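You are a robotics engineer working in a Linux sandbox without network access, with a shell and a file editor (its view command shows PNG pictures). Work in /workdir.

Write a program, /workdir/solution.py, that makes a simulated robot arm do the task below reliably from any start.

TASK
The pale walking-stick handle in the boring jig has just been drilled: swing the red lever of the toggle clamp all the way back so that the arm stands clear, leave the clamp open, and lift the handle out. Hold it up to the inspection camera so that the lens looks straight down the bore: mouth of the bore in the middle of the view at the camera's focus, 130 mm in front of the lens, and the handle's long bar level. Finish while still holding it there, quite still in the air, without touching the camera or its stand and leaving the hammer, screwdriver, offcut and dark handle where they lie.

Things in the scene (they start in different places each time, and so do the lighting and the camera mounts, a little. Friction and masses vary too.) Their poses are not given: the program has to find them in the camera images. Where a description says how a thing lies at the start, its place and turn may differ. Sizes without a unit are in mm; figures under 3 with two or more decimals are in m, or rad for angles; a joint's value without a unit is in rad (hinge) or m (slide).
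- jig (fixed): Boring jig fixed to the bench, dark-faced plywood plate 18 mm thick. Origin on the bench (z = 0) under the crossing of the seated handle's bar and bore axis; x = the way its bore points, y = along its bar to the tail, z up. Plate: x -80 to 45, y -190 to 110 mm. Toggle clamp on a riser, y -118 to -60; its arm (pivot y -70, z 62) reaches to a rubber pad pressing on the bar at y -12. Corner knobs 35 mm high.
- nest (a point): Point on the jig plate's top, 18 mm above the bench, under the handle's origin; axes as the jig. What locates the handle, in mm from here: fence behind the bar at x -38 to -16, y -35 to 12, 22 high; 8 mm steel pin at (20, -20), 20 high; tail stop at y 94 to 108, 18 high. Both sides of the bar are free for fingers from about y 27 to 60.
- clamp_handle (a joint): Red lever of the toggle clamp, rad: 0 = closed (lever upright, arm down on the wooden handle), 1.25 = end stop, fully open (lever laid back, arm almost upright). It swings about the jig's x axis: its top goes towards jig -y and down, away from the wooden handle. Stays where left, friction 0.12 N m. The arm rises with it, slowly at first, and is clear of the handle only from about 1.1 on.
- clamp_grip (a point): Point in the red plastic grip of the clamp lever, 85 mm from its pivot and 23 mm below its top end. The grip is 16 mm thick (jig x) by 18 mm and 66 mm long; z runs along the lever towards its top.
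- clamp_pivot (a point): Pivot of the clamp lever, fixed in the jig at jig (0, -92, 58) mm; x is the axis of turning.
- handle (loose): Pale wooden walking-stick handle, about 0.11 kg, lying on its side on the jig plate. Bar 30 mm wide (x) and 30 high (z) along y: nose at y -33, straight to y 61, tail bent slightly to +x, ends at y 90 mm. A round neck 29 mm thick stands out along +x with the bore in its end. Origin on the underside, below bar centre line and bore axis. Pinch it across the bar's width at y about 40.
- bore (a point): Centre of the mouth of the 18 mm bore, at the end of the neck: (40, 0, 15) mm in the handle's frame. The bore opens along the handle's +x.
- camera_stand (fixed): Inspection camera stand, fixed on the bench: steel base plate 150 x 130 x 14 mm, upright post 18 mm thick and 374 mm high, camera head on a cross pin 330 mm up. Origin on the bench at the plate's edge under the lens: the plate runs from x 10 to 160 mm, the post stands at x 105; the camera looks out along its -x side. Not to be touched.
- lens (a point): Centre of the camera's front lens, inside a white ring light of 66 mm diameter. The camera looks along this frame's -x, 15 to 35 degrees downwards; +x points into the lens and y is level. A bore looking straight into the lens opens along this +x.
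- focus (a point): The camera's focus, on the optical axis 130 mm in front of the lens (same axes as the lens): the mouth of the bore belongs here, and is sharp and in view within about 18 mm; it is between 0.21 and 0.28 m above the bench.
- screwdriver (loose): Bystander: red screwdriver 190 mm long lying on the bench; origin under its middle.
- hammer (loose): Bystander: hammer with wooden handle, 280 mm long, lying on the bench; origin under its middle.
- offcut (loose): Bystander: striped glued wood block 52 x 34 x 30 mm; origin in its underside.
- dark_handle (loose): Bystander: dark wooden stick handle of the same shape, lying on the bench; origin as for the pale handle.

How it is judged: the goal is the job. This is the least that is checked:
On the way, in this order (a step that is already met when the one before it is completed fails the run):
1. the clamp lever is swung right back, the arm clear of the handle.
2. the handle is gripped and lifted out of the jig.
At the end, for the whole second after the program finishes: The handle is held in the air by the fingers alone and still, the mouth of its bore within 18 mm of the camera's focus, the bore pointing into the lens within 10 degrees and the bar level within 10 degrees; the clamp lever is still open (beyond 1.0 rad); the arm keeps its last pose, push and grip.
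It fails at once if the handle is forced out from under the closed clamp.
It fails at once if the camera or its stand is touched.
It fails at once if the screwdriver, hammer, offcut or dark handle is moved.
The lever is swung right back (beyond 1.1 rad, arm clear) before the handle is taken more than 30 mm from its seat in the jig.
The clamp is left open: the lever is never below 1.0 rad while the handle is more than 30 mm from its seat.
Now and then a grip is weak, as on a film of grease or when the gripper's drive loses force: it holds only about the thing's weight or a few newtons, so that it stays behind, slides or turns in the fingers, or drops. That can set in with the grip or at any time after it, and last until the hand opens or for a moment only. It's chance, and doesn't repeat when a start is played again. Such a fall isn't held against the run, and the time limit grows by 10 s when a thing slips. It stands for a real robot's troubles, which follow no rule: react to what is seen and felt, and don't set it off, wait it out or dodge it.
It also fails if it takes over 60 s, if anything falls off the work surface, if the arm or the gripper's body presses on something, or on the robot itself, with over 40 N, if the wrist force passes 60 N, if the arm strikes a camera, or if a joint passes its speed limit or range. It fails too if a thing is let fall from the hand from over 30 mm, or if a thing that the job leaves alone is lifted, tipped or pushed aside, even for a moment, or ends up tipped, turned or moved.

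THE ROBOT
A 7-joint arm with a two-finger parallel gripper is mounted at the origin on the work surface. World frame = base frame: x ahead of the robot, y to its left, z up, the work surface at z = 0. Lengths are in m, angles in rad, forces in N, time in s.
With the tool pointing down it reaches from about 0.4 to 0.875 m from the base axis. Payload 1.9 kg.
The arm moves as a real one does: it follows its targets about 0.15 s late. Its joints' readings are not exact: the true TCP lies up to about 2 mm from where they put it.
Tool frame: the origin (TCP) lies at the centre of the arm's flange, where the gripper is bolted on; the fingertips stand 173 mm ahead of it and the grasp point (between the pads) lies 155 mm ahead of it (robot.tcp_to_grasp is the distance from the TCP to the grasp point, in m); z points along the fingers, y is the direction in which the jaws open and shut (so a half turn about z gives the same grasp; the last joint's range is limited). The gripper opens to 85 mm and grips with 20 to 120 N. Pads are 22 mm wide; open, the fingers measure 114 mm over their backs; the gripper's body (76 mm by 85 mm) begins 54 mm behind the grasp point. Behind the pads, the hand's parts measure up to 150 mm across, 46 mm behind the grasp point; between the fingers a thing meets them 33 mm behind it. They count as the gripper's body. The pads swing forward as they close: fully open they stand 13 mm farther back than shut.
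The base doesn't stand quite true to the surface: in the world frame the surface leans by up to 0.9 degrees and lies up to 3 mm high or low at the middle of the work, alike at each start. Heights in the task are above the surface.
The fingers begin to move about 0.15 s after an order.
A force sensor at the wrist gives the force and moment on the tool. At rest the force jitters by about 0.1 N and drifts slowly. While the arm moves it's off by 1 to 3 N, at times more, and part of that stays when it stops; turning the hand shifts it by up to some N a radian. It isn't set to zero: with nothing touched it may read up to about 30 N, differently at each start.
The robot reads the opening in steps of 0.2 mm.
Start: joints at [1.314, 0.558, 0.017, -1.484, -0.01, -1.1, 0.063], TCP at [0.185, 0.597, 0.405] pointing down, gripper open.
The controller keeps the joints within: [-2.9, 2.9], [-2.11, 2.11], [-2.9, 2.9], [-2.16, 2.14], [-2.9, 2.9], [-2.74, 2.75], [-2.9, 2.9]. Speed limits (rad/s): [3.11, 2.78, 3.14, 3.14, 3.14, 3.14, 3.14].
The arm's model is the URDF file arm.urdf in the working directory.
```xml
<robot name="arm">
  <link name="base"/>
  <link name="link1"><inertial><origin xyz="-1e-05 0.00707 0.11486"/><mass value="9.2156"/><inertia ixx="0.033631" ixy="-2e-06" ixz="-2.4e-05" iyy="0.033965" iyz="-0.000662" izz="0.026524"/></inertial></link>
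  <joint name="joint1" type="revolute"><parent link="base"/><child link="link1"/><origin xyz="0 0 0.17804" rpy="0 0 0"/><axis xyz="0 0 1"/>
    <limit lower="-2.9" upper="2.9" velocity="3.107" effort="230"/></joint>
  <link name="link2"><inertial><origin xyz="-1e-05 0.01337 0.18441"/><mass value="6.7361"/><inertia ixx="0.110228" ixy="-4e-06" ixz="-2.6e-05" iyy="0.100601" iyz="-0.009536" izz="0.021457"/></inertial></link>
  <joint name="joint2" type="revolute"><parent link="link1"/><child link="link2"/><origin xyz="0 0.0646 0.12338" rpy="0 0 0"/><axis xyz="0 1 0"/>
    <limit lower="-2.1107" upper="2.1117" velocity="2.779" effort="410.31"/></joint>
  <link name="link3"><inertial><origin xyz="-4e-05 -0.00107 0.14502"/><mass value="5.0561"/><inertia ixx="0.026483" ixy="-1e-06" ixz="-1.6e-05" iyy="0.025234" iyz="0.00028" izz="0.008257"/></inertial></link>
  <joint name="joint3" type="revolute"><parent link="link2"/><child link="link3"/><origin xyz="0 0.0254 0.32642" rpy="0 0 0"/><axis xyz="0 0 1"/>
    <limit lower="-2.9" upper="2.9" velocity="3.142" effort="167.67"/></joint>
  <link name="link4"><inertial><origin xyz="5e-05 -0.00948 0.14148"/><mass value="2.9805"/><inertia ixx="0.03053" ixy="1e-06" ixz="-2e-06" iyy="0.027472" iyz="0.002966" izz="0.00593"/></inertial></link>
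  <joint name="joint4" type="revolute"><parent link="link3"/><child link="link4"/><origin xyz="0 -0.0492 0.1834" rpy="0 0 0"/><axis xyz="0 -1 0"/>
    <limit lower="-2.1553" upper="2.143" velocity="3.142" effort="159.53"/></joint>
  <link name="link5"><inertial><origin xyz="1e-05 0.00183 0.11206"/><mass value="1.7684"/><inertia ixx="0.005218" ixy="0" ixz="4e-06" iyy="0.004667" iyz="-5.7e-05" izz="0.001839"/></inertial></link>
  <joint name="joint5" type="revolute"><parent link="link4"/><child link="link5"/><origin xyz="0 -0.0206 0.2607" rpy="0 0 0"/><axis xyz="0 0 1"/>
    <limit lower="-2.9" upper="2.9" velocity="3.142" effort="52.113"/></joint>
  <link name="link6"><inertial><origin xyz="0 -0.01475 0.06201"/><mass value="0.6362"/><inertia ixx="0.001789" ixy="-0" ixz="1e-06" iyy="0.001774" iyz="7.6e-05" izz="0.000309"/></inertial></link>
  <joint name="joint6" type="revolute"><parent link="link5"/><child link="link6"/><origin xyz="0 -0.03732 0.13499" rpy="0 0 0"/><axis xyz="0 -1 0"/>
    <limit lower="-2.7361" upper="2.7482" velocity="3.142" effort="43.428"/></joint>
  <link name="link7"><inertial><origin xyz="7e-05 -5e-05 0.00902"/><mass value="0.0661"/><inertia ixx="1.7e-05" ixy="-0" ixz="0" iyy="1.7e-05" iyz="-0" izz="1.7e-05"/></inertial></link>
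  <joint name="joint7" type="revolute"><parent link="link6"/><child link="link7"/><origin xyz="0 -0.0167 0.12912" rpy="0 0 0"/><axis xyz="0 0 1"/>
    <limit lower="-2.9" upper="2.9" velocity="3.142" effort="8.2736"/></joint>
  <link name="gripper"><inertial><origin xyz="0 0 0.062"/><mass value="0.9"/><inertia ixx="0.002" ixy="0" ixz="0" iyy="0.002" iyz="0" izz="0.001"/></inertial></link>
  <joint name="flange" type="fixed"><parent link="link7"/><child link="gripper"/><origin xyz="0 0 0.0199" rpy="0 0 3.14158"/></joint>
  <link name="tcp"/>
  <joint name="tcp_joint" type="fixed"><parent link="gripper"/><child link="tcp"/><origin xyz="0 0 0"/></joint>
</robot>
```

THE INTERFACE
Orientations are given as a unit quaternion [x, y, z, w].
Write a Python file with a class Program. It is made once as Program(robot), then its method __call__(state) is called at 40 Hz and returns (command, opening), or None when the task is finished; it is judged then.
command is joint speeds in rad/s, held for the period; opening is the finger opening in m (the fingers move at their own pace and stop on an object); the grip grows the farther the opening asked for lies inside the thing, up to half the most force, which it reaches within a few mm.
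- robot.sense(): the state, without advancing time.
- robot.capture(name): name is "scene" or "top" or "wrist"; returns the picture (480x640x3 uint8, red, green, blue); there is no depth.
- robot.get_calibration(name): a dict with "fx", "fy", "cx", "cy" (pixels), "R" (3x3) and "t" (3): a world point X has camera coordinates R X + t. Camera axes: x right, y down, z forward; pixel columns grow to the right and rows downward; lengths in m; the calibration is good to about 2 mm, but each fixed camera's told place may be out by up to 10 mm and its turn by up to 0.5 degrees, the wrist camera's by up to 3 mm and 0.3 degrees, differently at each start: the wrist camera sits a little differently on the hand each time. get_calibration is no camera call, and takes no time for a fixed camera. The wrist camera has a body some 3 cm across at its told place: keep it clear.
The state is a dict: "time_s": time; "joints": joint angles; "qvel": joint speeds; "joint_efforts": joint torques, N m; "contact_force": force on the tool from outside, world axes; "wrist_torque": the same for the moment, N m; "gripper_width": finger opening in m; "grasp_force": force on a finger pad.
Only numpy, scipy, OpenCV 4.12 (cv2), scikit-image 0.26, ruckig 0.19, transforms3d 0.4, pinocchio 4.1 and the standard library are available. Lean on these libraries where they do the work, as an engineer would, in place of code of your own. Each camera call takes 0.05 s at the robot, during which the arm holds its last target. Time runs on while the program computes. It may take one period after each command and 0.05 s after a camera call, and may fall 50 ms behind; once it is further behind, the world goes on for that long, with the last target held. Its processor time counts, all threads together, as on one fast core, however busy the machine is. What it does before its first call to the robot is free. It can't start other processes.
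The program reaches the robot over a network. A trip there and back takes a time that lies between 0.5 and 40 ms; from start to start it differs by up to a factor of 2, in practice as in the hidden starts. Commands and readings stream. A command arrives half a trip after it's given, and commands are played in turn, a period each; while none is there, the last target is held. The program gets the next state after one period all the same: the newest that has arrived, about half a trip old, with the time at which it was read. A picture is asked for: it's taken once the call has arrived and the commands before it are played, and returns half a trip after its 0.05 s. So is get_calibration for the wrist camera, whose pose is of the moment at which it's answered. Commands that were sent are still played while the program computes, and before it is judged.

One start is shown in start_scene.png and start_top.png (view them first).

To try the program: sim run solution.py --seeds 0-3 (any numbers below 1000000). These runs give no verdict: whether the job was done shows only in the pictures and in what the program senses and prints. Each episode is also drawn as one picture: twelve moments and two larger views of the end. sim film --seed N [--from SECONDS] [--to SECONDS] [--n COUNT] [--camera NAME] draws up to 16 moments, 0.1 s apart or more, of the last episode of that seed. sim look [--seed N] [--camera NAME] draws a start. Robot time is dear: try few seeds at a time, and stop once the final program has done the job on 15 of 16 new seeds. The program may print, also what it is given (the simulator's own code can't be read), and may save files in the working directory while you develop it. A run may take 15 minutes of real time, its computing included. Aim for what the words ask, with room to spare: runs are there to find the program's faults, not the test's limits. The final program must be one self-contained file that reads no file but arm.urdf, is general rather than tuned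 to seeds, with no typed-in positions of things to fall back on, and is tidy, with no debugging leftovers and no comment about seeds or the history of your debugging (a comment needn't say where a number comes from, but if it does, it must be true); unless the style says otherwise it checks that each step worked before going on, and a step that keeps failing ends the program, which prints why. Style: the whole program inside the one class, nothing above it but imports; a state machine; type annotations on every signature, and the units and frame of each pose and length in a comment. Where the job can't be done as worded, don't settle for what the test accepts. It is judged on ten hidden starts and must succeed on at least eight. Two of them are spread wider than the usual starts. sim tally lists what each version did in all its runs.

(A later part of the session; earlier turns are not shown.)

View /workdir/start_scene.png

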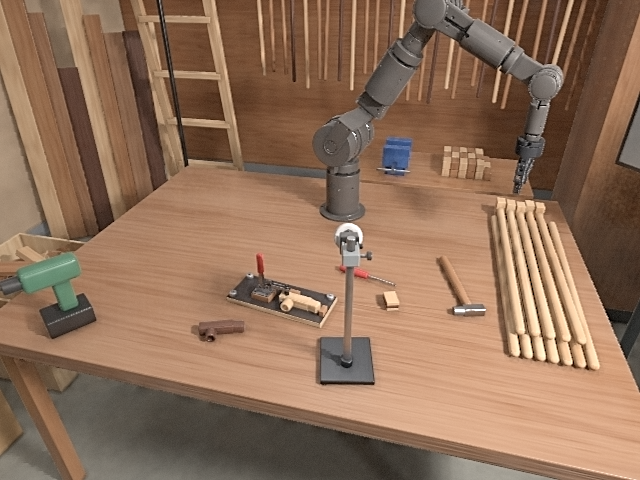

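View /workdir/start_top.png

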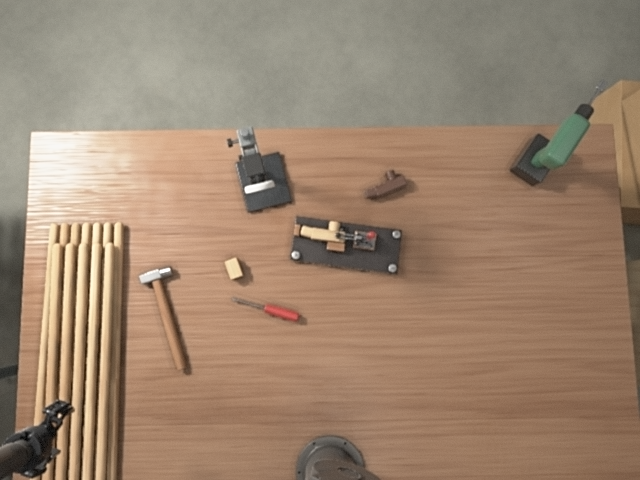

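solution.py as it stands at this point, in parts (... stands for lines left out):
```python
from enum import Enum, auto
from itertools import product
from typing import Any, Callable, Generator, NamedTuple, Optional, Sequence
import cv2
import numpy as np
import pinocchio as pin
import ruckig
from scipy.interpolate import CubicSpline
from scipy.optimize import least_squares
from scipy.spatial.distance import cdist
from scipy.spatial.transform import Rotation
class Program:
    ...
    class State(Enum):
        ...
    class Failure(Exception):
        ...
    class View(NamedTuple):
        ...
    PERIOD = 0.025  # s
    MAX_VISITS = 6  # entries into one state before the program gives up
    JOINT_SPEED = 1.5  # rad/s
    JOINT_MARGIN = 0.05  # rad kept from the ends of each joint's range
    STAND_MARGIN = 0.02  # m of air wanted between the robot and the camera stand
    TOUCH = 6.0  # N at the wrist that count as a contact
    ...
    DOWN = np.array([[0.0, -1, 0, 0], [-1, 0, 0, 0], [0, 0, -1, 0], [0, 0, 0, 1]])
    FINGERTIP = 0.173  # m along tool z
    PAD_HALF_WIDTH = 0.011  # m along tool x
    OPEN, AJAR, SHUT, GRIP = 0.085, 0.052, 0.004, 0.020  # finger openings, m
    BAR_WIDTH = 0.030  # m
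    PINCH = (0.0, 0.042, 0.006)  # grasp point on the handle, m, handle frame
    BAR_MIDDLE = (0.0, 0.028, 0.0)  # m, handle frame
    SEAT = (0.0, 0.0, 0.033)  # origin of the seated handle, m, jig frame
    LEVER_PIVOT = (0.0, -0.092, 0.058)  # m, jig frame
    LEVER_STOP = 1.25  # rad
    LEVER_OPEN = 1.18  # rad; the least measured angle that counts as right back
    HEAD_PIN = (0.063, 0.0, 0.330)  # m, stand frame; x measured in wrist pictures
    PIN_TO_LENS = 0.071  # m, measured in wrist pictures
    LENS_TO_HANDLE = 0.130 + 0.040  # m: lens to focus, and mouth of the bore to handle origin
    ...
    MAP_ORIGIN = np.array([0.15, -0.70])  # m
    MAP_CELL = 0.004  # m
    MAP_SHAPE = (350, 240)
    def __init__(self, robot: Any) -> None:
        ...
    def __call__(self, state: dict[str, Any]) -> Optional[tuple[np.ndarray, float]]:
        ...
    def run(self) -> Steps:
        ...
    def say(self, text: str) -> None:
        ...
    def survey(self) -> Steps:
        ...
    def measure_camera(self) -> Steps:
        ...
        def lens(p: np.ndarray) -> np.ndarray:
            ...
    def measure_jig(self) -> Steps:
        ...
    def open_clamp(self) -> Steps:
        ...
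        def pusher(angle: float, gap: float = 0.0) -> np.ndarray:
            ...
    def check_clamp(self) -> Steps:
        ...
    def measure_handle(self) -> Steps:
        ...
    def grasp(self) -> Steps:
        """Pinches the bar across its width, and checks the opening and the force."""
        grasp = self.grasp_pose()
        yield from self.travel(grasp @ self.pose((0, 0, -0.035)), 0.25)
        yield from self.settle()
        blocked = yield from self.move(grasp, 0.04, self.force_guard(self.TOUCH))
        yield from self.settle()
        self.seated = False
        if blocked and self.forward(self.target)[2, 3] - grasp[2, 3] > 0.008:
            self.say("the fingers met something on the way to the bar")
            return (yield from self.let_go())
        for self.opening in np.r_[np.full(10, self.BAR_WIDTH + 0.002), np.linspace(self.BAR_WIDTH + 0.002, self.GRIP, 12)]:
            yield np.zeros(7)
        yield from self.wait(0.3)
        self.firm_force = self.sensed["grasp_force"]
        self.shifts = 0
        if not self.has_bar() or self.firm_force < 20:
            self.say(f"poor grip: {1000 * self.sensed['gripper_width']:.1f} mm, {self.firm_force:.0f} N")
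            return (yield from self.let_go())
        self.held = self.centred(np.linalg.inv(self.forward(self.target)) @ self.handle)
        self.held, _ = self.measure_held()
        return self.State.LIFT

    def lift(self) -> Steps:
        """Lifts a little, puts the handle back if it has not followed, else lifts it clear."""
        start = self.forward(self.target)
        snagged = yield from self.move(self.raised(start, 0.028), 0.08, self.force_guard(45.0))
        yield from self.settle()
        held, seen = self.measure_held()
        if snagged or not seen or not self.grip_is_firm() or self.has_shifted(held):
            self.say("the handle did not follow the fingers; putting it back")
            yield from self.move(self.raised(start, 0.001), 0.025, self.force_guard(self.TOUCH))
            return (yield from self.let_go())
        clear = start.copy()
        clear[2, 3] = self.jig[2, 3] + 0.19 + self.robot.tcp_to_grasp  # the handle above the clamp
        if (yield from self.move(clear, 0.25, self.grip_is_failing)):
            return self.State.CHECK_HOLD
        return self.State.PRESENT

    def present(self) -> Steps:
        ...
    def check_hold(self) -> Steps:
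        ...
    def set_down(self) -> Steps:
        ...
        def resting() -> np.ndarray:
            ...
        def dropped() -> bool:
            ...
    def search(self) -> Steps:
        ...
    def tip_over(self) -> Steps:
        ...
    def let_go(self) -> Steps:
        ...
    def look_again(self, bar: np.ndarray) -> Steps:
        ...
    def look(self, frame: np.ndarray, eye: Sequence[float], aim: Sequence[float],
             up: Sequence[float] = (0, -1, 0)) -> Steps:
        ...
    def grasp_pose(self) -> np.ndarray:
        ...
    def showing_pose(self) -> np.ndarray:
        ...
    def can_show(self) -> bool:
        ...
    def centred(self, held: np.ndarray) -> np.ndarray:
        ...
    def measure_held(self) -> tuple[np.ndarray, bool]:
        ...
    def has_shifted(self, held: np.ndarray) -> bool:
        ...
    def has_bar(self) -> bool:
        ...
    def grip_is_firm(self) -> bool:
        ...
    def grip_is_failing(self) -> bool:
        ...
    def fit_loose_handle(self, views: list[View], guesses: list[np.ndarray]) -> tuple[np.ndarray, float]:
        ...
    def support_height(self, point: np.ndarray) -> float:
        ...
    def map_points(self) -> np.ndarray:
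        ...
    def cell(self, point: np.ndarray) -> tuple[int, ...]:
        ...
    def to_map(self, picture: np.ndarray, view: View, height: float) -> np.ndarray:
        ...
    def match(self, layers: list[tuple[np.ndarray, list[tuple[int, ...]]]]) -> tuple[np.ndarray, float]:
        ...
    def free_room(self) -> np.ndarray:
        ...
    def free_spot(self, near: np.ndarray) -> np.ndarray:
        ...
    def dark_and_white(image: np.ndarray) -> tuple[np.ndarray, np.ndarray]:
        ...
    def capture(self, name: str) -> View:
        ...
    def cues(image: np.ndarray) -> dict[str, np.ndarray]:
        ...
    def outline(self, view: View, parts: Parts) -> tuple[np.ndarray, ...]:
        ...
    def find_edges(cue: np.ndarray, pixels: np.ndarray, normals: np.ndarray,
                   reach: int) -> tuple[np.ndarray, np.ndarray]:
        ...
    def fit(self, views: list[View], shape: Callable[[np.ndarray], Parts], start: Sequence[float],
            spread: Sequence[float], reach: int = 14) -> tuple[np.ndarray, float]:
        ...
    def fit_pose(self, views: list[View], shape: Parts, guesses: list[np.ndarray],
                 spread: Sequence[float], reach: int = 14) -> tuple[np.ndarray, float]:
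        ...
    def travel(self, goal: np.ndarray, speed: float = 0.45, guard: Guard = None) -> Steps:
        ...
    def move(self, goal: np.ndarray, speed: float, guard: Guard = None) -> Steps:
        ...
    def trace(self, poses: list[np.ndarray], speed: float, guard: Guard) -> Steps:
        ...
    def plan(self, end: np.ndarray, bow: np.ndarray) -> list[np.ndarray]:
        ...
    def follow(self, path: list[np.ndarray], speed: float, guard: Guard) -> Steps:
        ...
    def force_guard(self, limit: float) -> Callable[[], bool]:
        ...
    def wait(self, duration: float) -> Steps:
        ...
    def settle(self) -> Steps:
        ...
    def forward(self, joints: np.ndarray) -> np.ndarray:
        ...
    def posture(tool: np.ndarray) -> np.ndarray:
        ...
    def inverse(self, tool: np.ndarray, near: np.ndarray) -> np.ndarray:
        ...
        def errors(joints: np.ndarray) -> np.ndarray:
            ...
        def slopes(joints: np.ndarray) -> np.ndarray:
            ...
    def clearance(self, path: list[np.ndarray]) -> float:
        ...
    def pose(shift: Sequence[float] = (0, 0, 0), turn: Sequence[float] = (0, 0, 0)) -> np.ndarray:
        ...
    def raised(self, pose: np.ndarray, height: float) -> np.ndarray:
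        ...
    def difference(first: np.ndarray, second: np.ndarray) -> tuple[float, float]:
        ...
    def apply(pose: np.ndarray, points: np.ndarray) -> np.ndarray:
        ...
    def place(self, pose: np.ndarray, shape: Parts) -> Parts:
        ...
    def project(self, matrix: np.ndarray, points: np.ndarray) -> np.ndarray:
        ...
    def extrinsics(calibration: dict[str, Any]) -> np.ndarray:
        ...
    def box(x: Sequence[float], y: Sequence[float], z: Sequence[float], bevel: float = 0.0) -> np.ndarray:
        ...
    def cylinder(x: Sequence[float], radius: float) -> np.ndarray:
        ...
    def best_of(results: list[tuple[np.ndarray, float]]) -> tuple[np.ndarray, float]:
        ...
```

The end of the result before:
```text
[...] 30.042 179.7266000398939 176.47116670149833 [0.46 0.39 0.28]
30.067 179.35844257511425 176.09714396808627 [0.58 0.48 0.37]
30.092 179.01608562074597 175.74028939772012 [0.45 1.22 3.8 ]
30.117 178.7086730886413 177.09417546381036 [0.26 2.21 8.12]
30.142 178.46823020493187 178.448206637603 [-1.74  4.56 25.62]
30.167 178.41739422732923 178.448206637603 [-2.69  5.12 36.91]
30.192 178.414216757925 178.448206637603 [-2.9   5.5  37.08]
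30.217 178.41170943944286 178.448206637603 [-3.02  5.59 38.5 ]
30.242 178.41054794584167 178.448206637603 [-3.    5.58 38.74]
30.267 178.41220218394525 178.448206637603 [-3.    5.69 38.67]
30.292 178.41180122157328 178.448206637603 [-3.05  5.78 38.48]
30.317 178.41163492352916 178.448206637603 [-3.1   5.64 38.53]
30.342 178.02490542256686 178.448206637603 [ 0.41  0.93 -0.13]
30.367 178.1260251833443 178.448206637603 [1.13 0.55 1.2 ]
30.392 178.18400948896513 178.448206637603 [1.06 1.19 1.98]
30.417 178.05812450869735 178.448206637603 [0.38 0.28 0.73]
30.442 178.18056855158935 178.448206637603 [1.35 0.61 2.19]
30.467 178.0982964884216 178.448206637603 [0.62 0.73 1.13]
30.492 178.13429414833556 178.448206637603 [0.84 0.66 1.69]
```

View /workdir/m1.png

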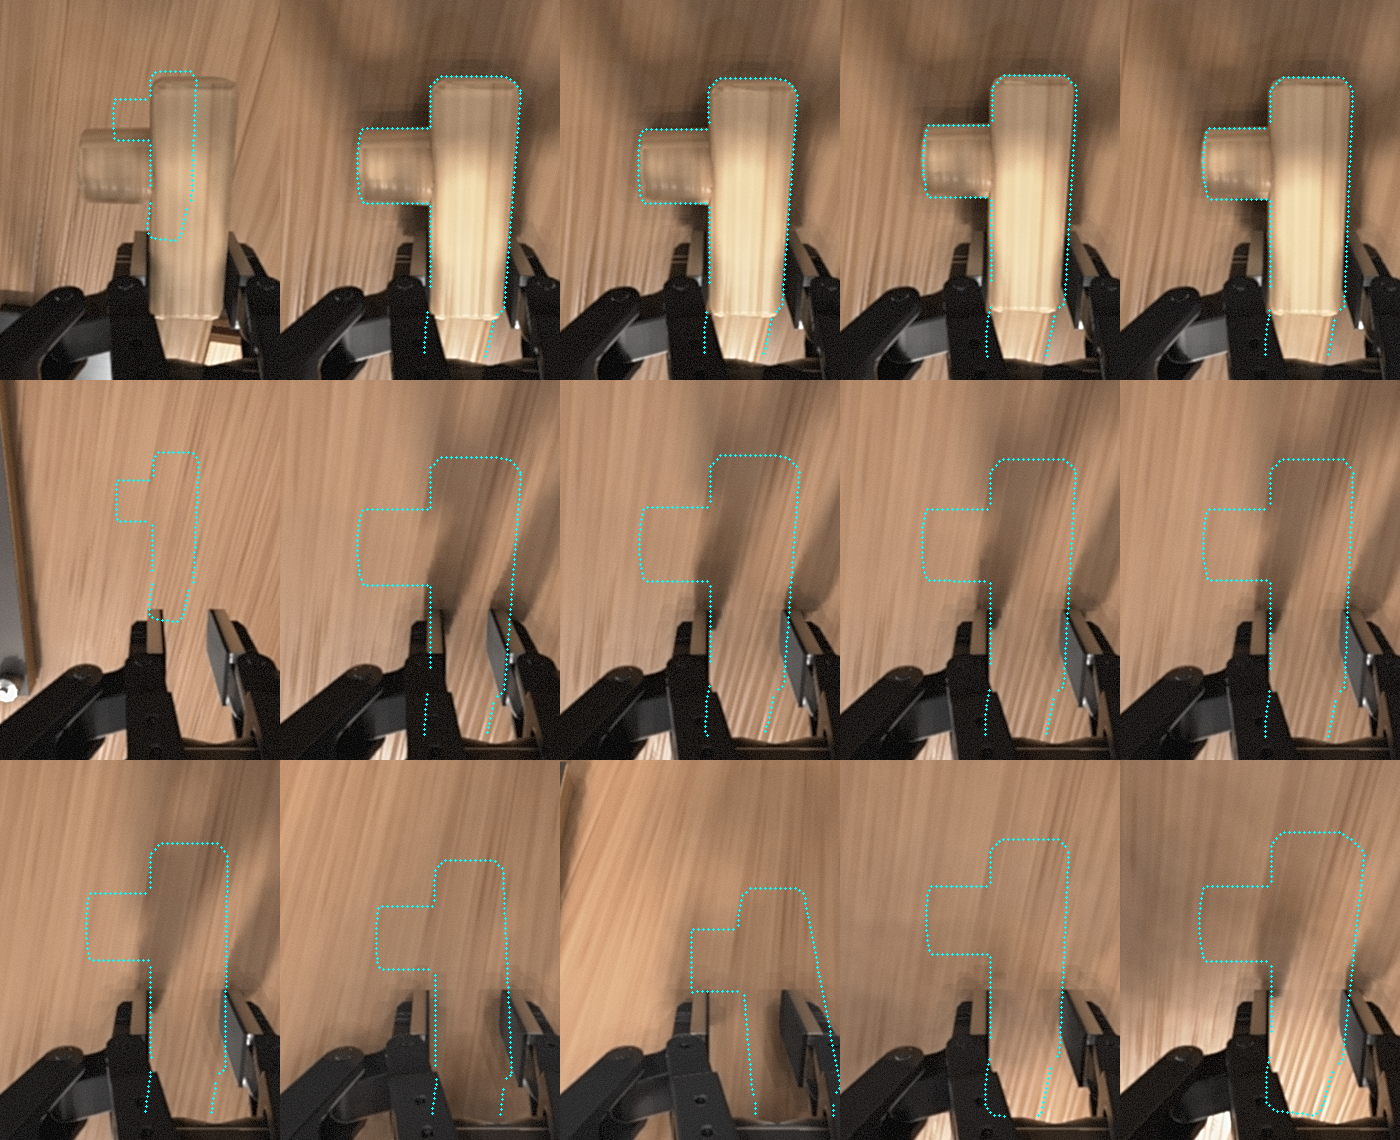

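```bash
cd /workdir; python - <<'E'
exec(open('dev/off.py').read())
d='runs/19614_408.98';L=log(d);S=shots(d);P.stand=S[-1]['stand'];P.mount=S[-1]['mount'];P.opening=.03
print(P.stand[:3,3],S[-1]['handle'][:3,3])
for l in L[-60::4]: print(l['time_s'],round(1e3*P.clearance([l['joints']]),1),l['joints'],l['joint_efforts'])
P.forward(L[-1]['joints']);print([1e3*P.apply(np.linalg.inv(P.stand),P.data.oMi[j].translation) for j in(4,5,6,7)])
L=log('runs/19614_431.72')
for l in L[::3]:
    if 15.3<l['time_s']<18.3: print(round(l['time_s'],2),round(1e3*P.forward(l['joints'])[2,3],1),l['gripper_width'],round(l['grasp_force'],1),l['contact_force'])
E
```

View /workdir/pics/film_17_8.png

View /workdir/pics/film_17_3.png

```text
[0.59 0.29 0.  ] [0.64 0.04 0.02]
23.55 70.2 [ 0.21  0.85  0.   -1.61 -0.09 -0.68  1.66] [  6.63 -41.3  -13.4   -2.94  -4.82   1.97   0.59]
23.65 67.6 [ 0.22  0.85 -0.   -1.61 -0.1  -0.68  1.67] [  9.02 -33.4  -13.91  -2.78  -4.82   2.     0.55]
23.75 67.4 [ 0.22  0.85 -0.   -1.61 -0.11 -0.67  1.67] [ 11.14 -37.62 -14.07  -3.12  -4.83   1.92   0.56]
23.85 67.3 [ 0.22  0.86 -0.   -1.61 -0.11 -0.67  1.67] [  9.42 -39.93 -14.22  -3.16  -4.82   1.91   0.55]
24.0083 67.2 [ 0.22  0.86 -0.   -1.61 -0.11 -0.67  1.67] [  7.84 -39.25 -14.37  -3.22  -4.81   1.9    0.55]
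24.1083 67.3 [ 0.22  0.86 -0.   -1.61 -0.11 -0.67  1.67] [ 10.89 -38.01 -14.92  -3.28  -5.     1.93   0.56]
24.2083 66.9 [ 0.22  0.86 -0.   -1.62 -0.12 -0.67  1.68] [ 23.65 -35.14 -16.33  -3.56  -5.37   1.99   0.6 ]
24.3083 62.6 [ 0.23  0.86 -0.01 -1.62 -0.13 -0.67  1.7 ] [ 23.07 -34.75 -15.96  -3.77  -5.41   1.96   0.62]
24.4083 54.9 [ 0.25  0.86 -0.02 -1.62 -0.16 -0.67  1.73] [ 12.35 -39.17 -14.59  -3.36  -5.07   1.97   0.59]
24.5083 48.8 [ 0.26  0.87 -0.03 -1.62 -0.18 -0.67  1.76] [  6.76 -42.48 -13.93  -2.9   -4.84   1.91   0.58]
24.6083 46.6 [ 0.27  0.87 -0.03 -1.62 -0.19 -0.67  1.76] [ 10.17 -40.84 -14.74  -3.05  -4.93   1.92   0.54]
24.7083 46.6 [ 0.27  0.87 -0.03 -1.62 -0.19 -0.67  1.77] [ 11.99 -41.02 -14.71  -3.21  -4.91   1.94   0.59]
24.8667 46.6 [ 0.27  0.87 -0.03 -1.62 -0.19 -0.67  1.77] [ 11.28 -41.74 -14.83  -3.19  -4.94   1.93   0.55]
24.9667 46.6 [ 0.27  0.87 -0.03 -1.62 -0.19 -0.67  1.77] [ 19.97 -36.36 -16.03  -3.22  -5.24   1.66   0.55]
25.0667 44.0 [ 0.27  0.87 -0.04 -1.62 -0.2  -0.67  1.79] [ 27.23 -29.79 -17.35  -3.62  -5.7    0.19   0.62]
[array([-232.98, -139.51,  631.88]), array([ -73.27, -126.63,  425.2 ]), array([  22.22, -143.01,  324.07]), array([  34.11, -179.53,  199.67])]
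15.32 195.8 0.046161 0.0 [ 3.2  -0.78 -0.18]
15.39 195.8 0.035011 0.0 [ 3.26 -0.76  0.02]
15.47 195.8 0.032112 0.0 [ 3.25 -0.68  0.09]
15.54 195.8 0.031889 0.0 [ 3.31 -0.88  0.09]
15.62 196.0 0.029436 33.6 [ 3.45 -0.74  6.58]
15.69 196.0 0.029213 58.6 [ 2.24  1.51 21.75]
15.77 196.0 0.029213 58.6 [ 2.43  1.39 20.72]
15.84 195.8 0.02899 59.9 [ 3.03 -0.5   3.44]
15.92 195.8 0.029436 37.0 [ 3.31 -0.85 -0.91]
16.17 195.8 0.029436 32.9 [ 3.39 -0.77 -0.81]
16.24 195.8 0.029436 32.9 [ 3.51 -0.77 -0.93]
16.32 195.8 0.029436 32.9 [ 3.31 -0.75 -0.74]
16.39 195.8 0.029436 32.9 [ 3.3  -0.9  -0.76]
16.47 196.4 0.029436 32.8 [ 3.48 -1.05 -1.83]
16.54 200.1 0.029436 31.5 [ 9.3  -0.23 -2.26]
16.62 207.5 0.029436 26.9 [12.67  1.73 -1.18]
16.69 216.9 0.029436 24.5 [12.91  0.19 -0.16]
16.77 227.3 0.026091 0.0 [11.99 -0.58  1.3 ]
16.84 238.1 0.02007 0.0 [ 4.13  1.68 -1.33]
16.92 249.9 0.02007 0.0 [3.02 0.95 0.47]
16.99 261.6 0.02007 0.0 [ 3.73 -1.52  0.68]
17.07 272.9 0.02007 0.0 [3.08 0.39 0.81]
17.14 284.1 0.02007 0.0 [ 3.83  0.21 -1.7 ]
17.22 295.2 0.02007 0.0 [ 3.98 -1.02  0.44]
17.29 306.4 0.02007 0.0 [ 4.35 -1.14 -1.22]
17.37 317.6 0.02007 0.0 [ 3.76 -2.04 -0.79]
17.44 328.7 0.02007 0.0 [ 2.66 -0.76 -0.97]
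17.52 339.3 0.02007 0.0 [ 2.98  0.07 -1.27]
17.59 349.1 0.02007 0.0 [ 3.02  0.09 -0.16]
17.67 356.8 0.02007 0.0 [ 4.04 -1.72  0.58]
17.74 361.8 0.02007 0.0 [ 4.06 -0.95  0.91]
17.82 364.2 0.02007 0.0 [ 3.42 -0.26  0.45]
17.89 364.9 0.02007 0.0 [ 3.29 -0.45  0.12]
17.97 364.9 0.02007 0.0 [ 3.57 -0.59  0.12]
18.04 365.5 0.02007 0.0 [ 3.24 -0.73  0.38]
18.12 364.4 0.02007 0.0 [ 4.49 -0.85  0.81]
18.19 359.4 0.02007 0.0 [ 6.46 -2.07  0.13]
18.27 352.8 0.02007 0.0 [ 5.46  2.09 -0.81]
```

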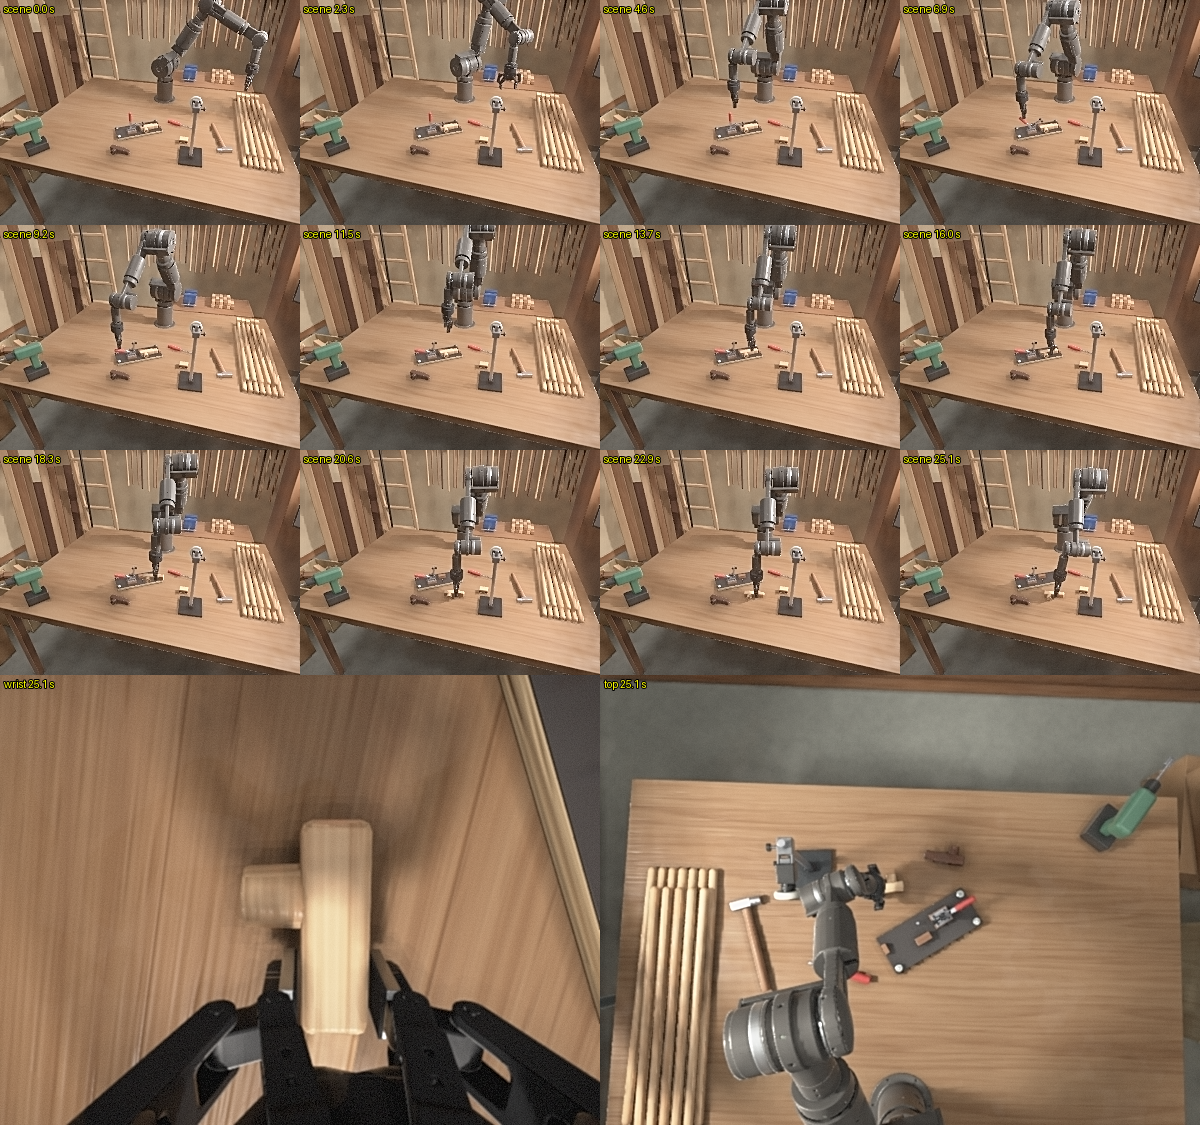

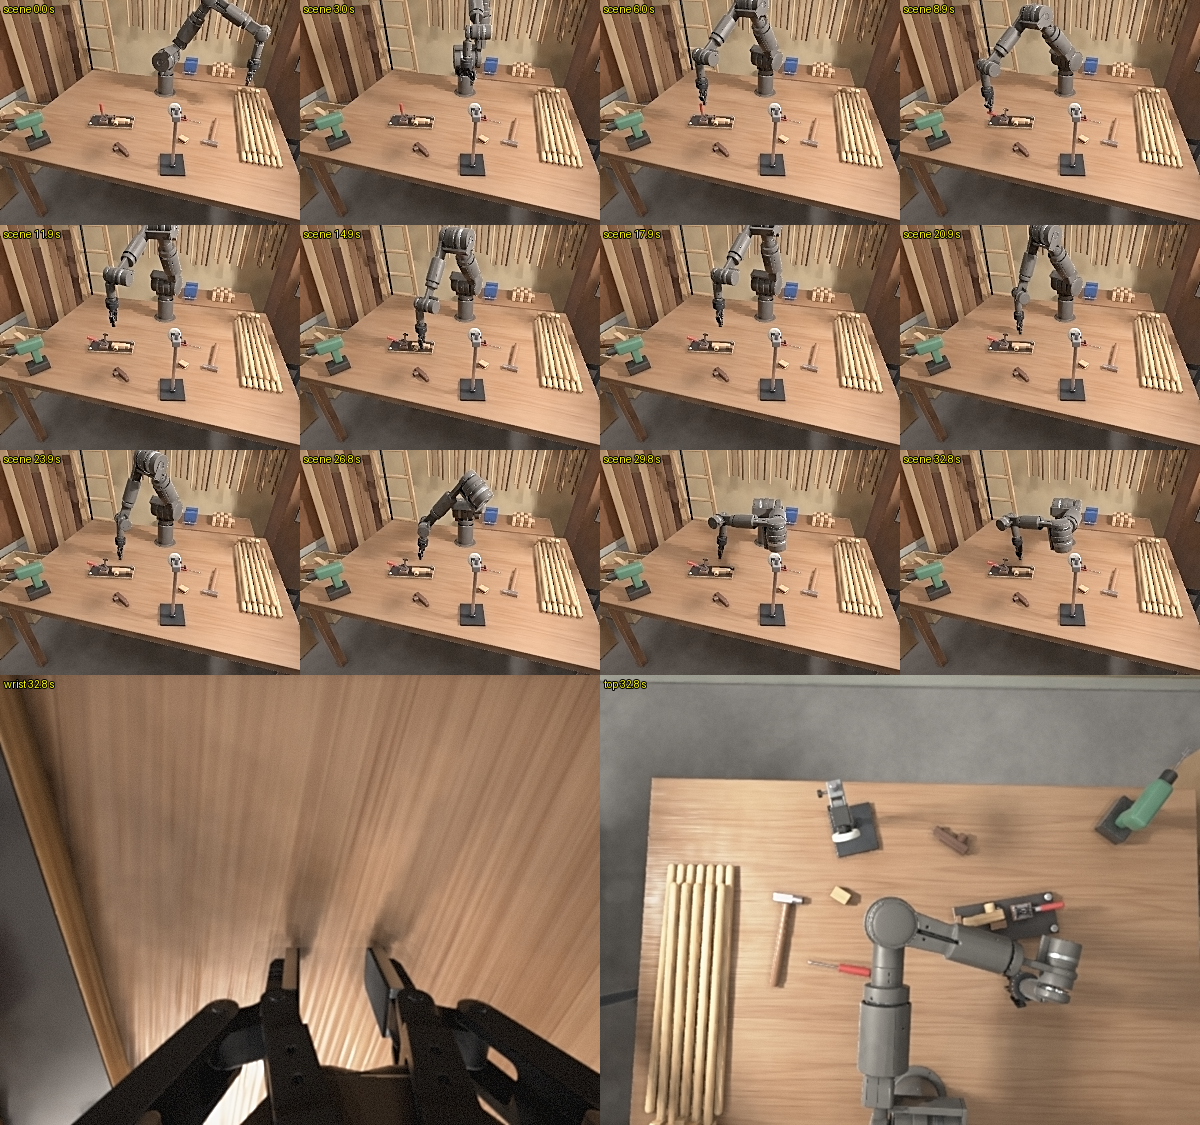

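```bash
cd /workdir; python - <<'E'
exec(open('dev/off.py').read())
S=shots('runs/19498_416.35');out=[]
balls=[(4,(0,y,0),.075) for y in(0,.05,.09)]+[(4,(0,0,z),.06) for z in(.08,.16,.24)]+[(5,(0,0,z),.05) for z in(.02,.07)]+[(6,(0,y,0),.05) for y in(0,.033,.066)]+[(6,(0,-.015,z),.045) for z in(.06,.12)]
for s in S:
    if s['name']!='wrist':
        im=cv2.resize(s['im'],None,fx=1.5,fy=1.5);P.forward(s['q'])
        for j,p,r in balls:
            X=P.data.oMi[j].act(np.array(p,float));u=s['matrix']@np.r_[X,1]
            cv2.circle(im,tuple((1.5*u[:2]/u[2]).astype(int).tolist()),int(1.5*r*s['cal']['fx']/u[2]),(0,255,0),1)
        out.append(im)
mont(out[1:]+[],2)
# handle shape
from itertools import product
dirs=np.array([d for d in product((0,.6,1),repeat=3) if max(d)==1]);dirs=dirs/np.linalg.norm(dirs,axis=1)[:,None]
def rbox(x,y,z,r):
    c=np.array(list(product(x,y,z)),float);o=np.sign(c-c.mean(0));return np.vstack([c+r*o*(d-1) for d in dirs])/1e3
for d in sorted(glob.glob('runs/*')):
  for s in [s for s in shots(d) if s['by']=='measure_held'][:2]:
    v=view(s,1)._replace(rows=365)
    def sh(p):
        T=s['held']@P.pose(p[:3]/1e3,(0,0,p[3]/100))
        return P.place(T,[(rbox((-p[4],p[4]),(-p[5],61),(-15,15),p[6]),'wood'),(np.vstack([P.cylinder((10,40-p[8]),p[7]),P.cylinder((40,),p[7]-p[8])]),'wood')])
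    print(P.fit([v],sh,np.array([0,0,0,0,15,33,5,14.5,1.5]),(2,2,2,1,.01,1,3,1,1),6))
E
```

View /workdir/m1.png

```text
(array([-1.51,  0.  ,  0.57,  0.34, 15.  , 33.12,  4.67, 14.75,  2.01]), 0.9844961166381836)
(array([-1.49,  0.07,  0.38,  0.75, 15.  , 33.11,  4.42, 14.73,  2.09]), 0.9561112523078918)
(array([ 0.11, -0.08,  0.5 , -0.57, 15.  , 32.93,  5.13, 14.7 ,  1.78]), 0.9534883499145508)
(array([-0.87, -0.48,  1.15,  0.22, 15.  , 33.03,  4.42, 14.74,  1.83]), 0.9770992398262024)
```

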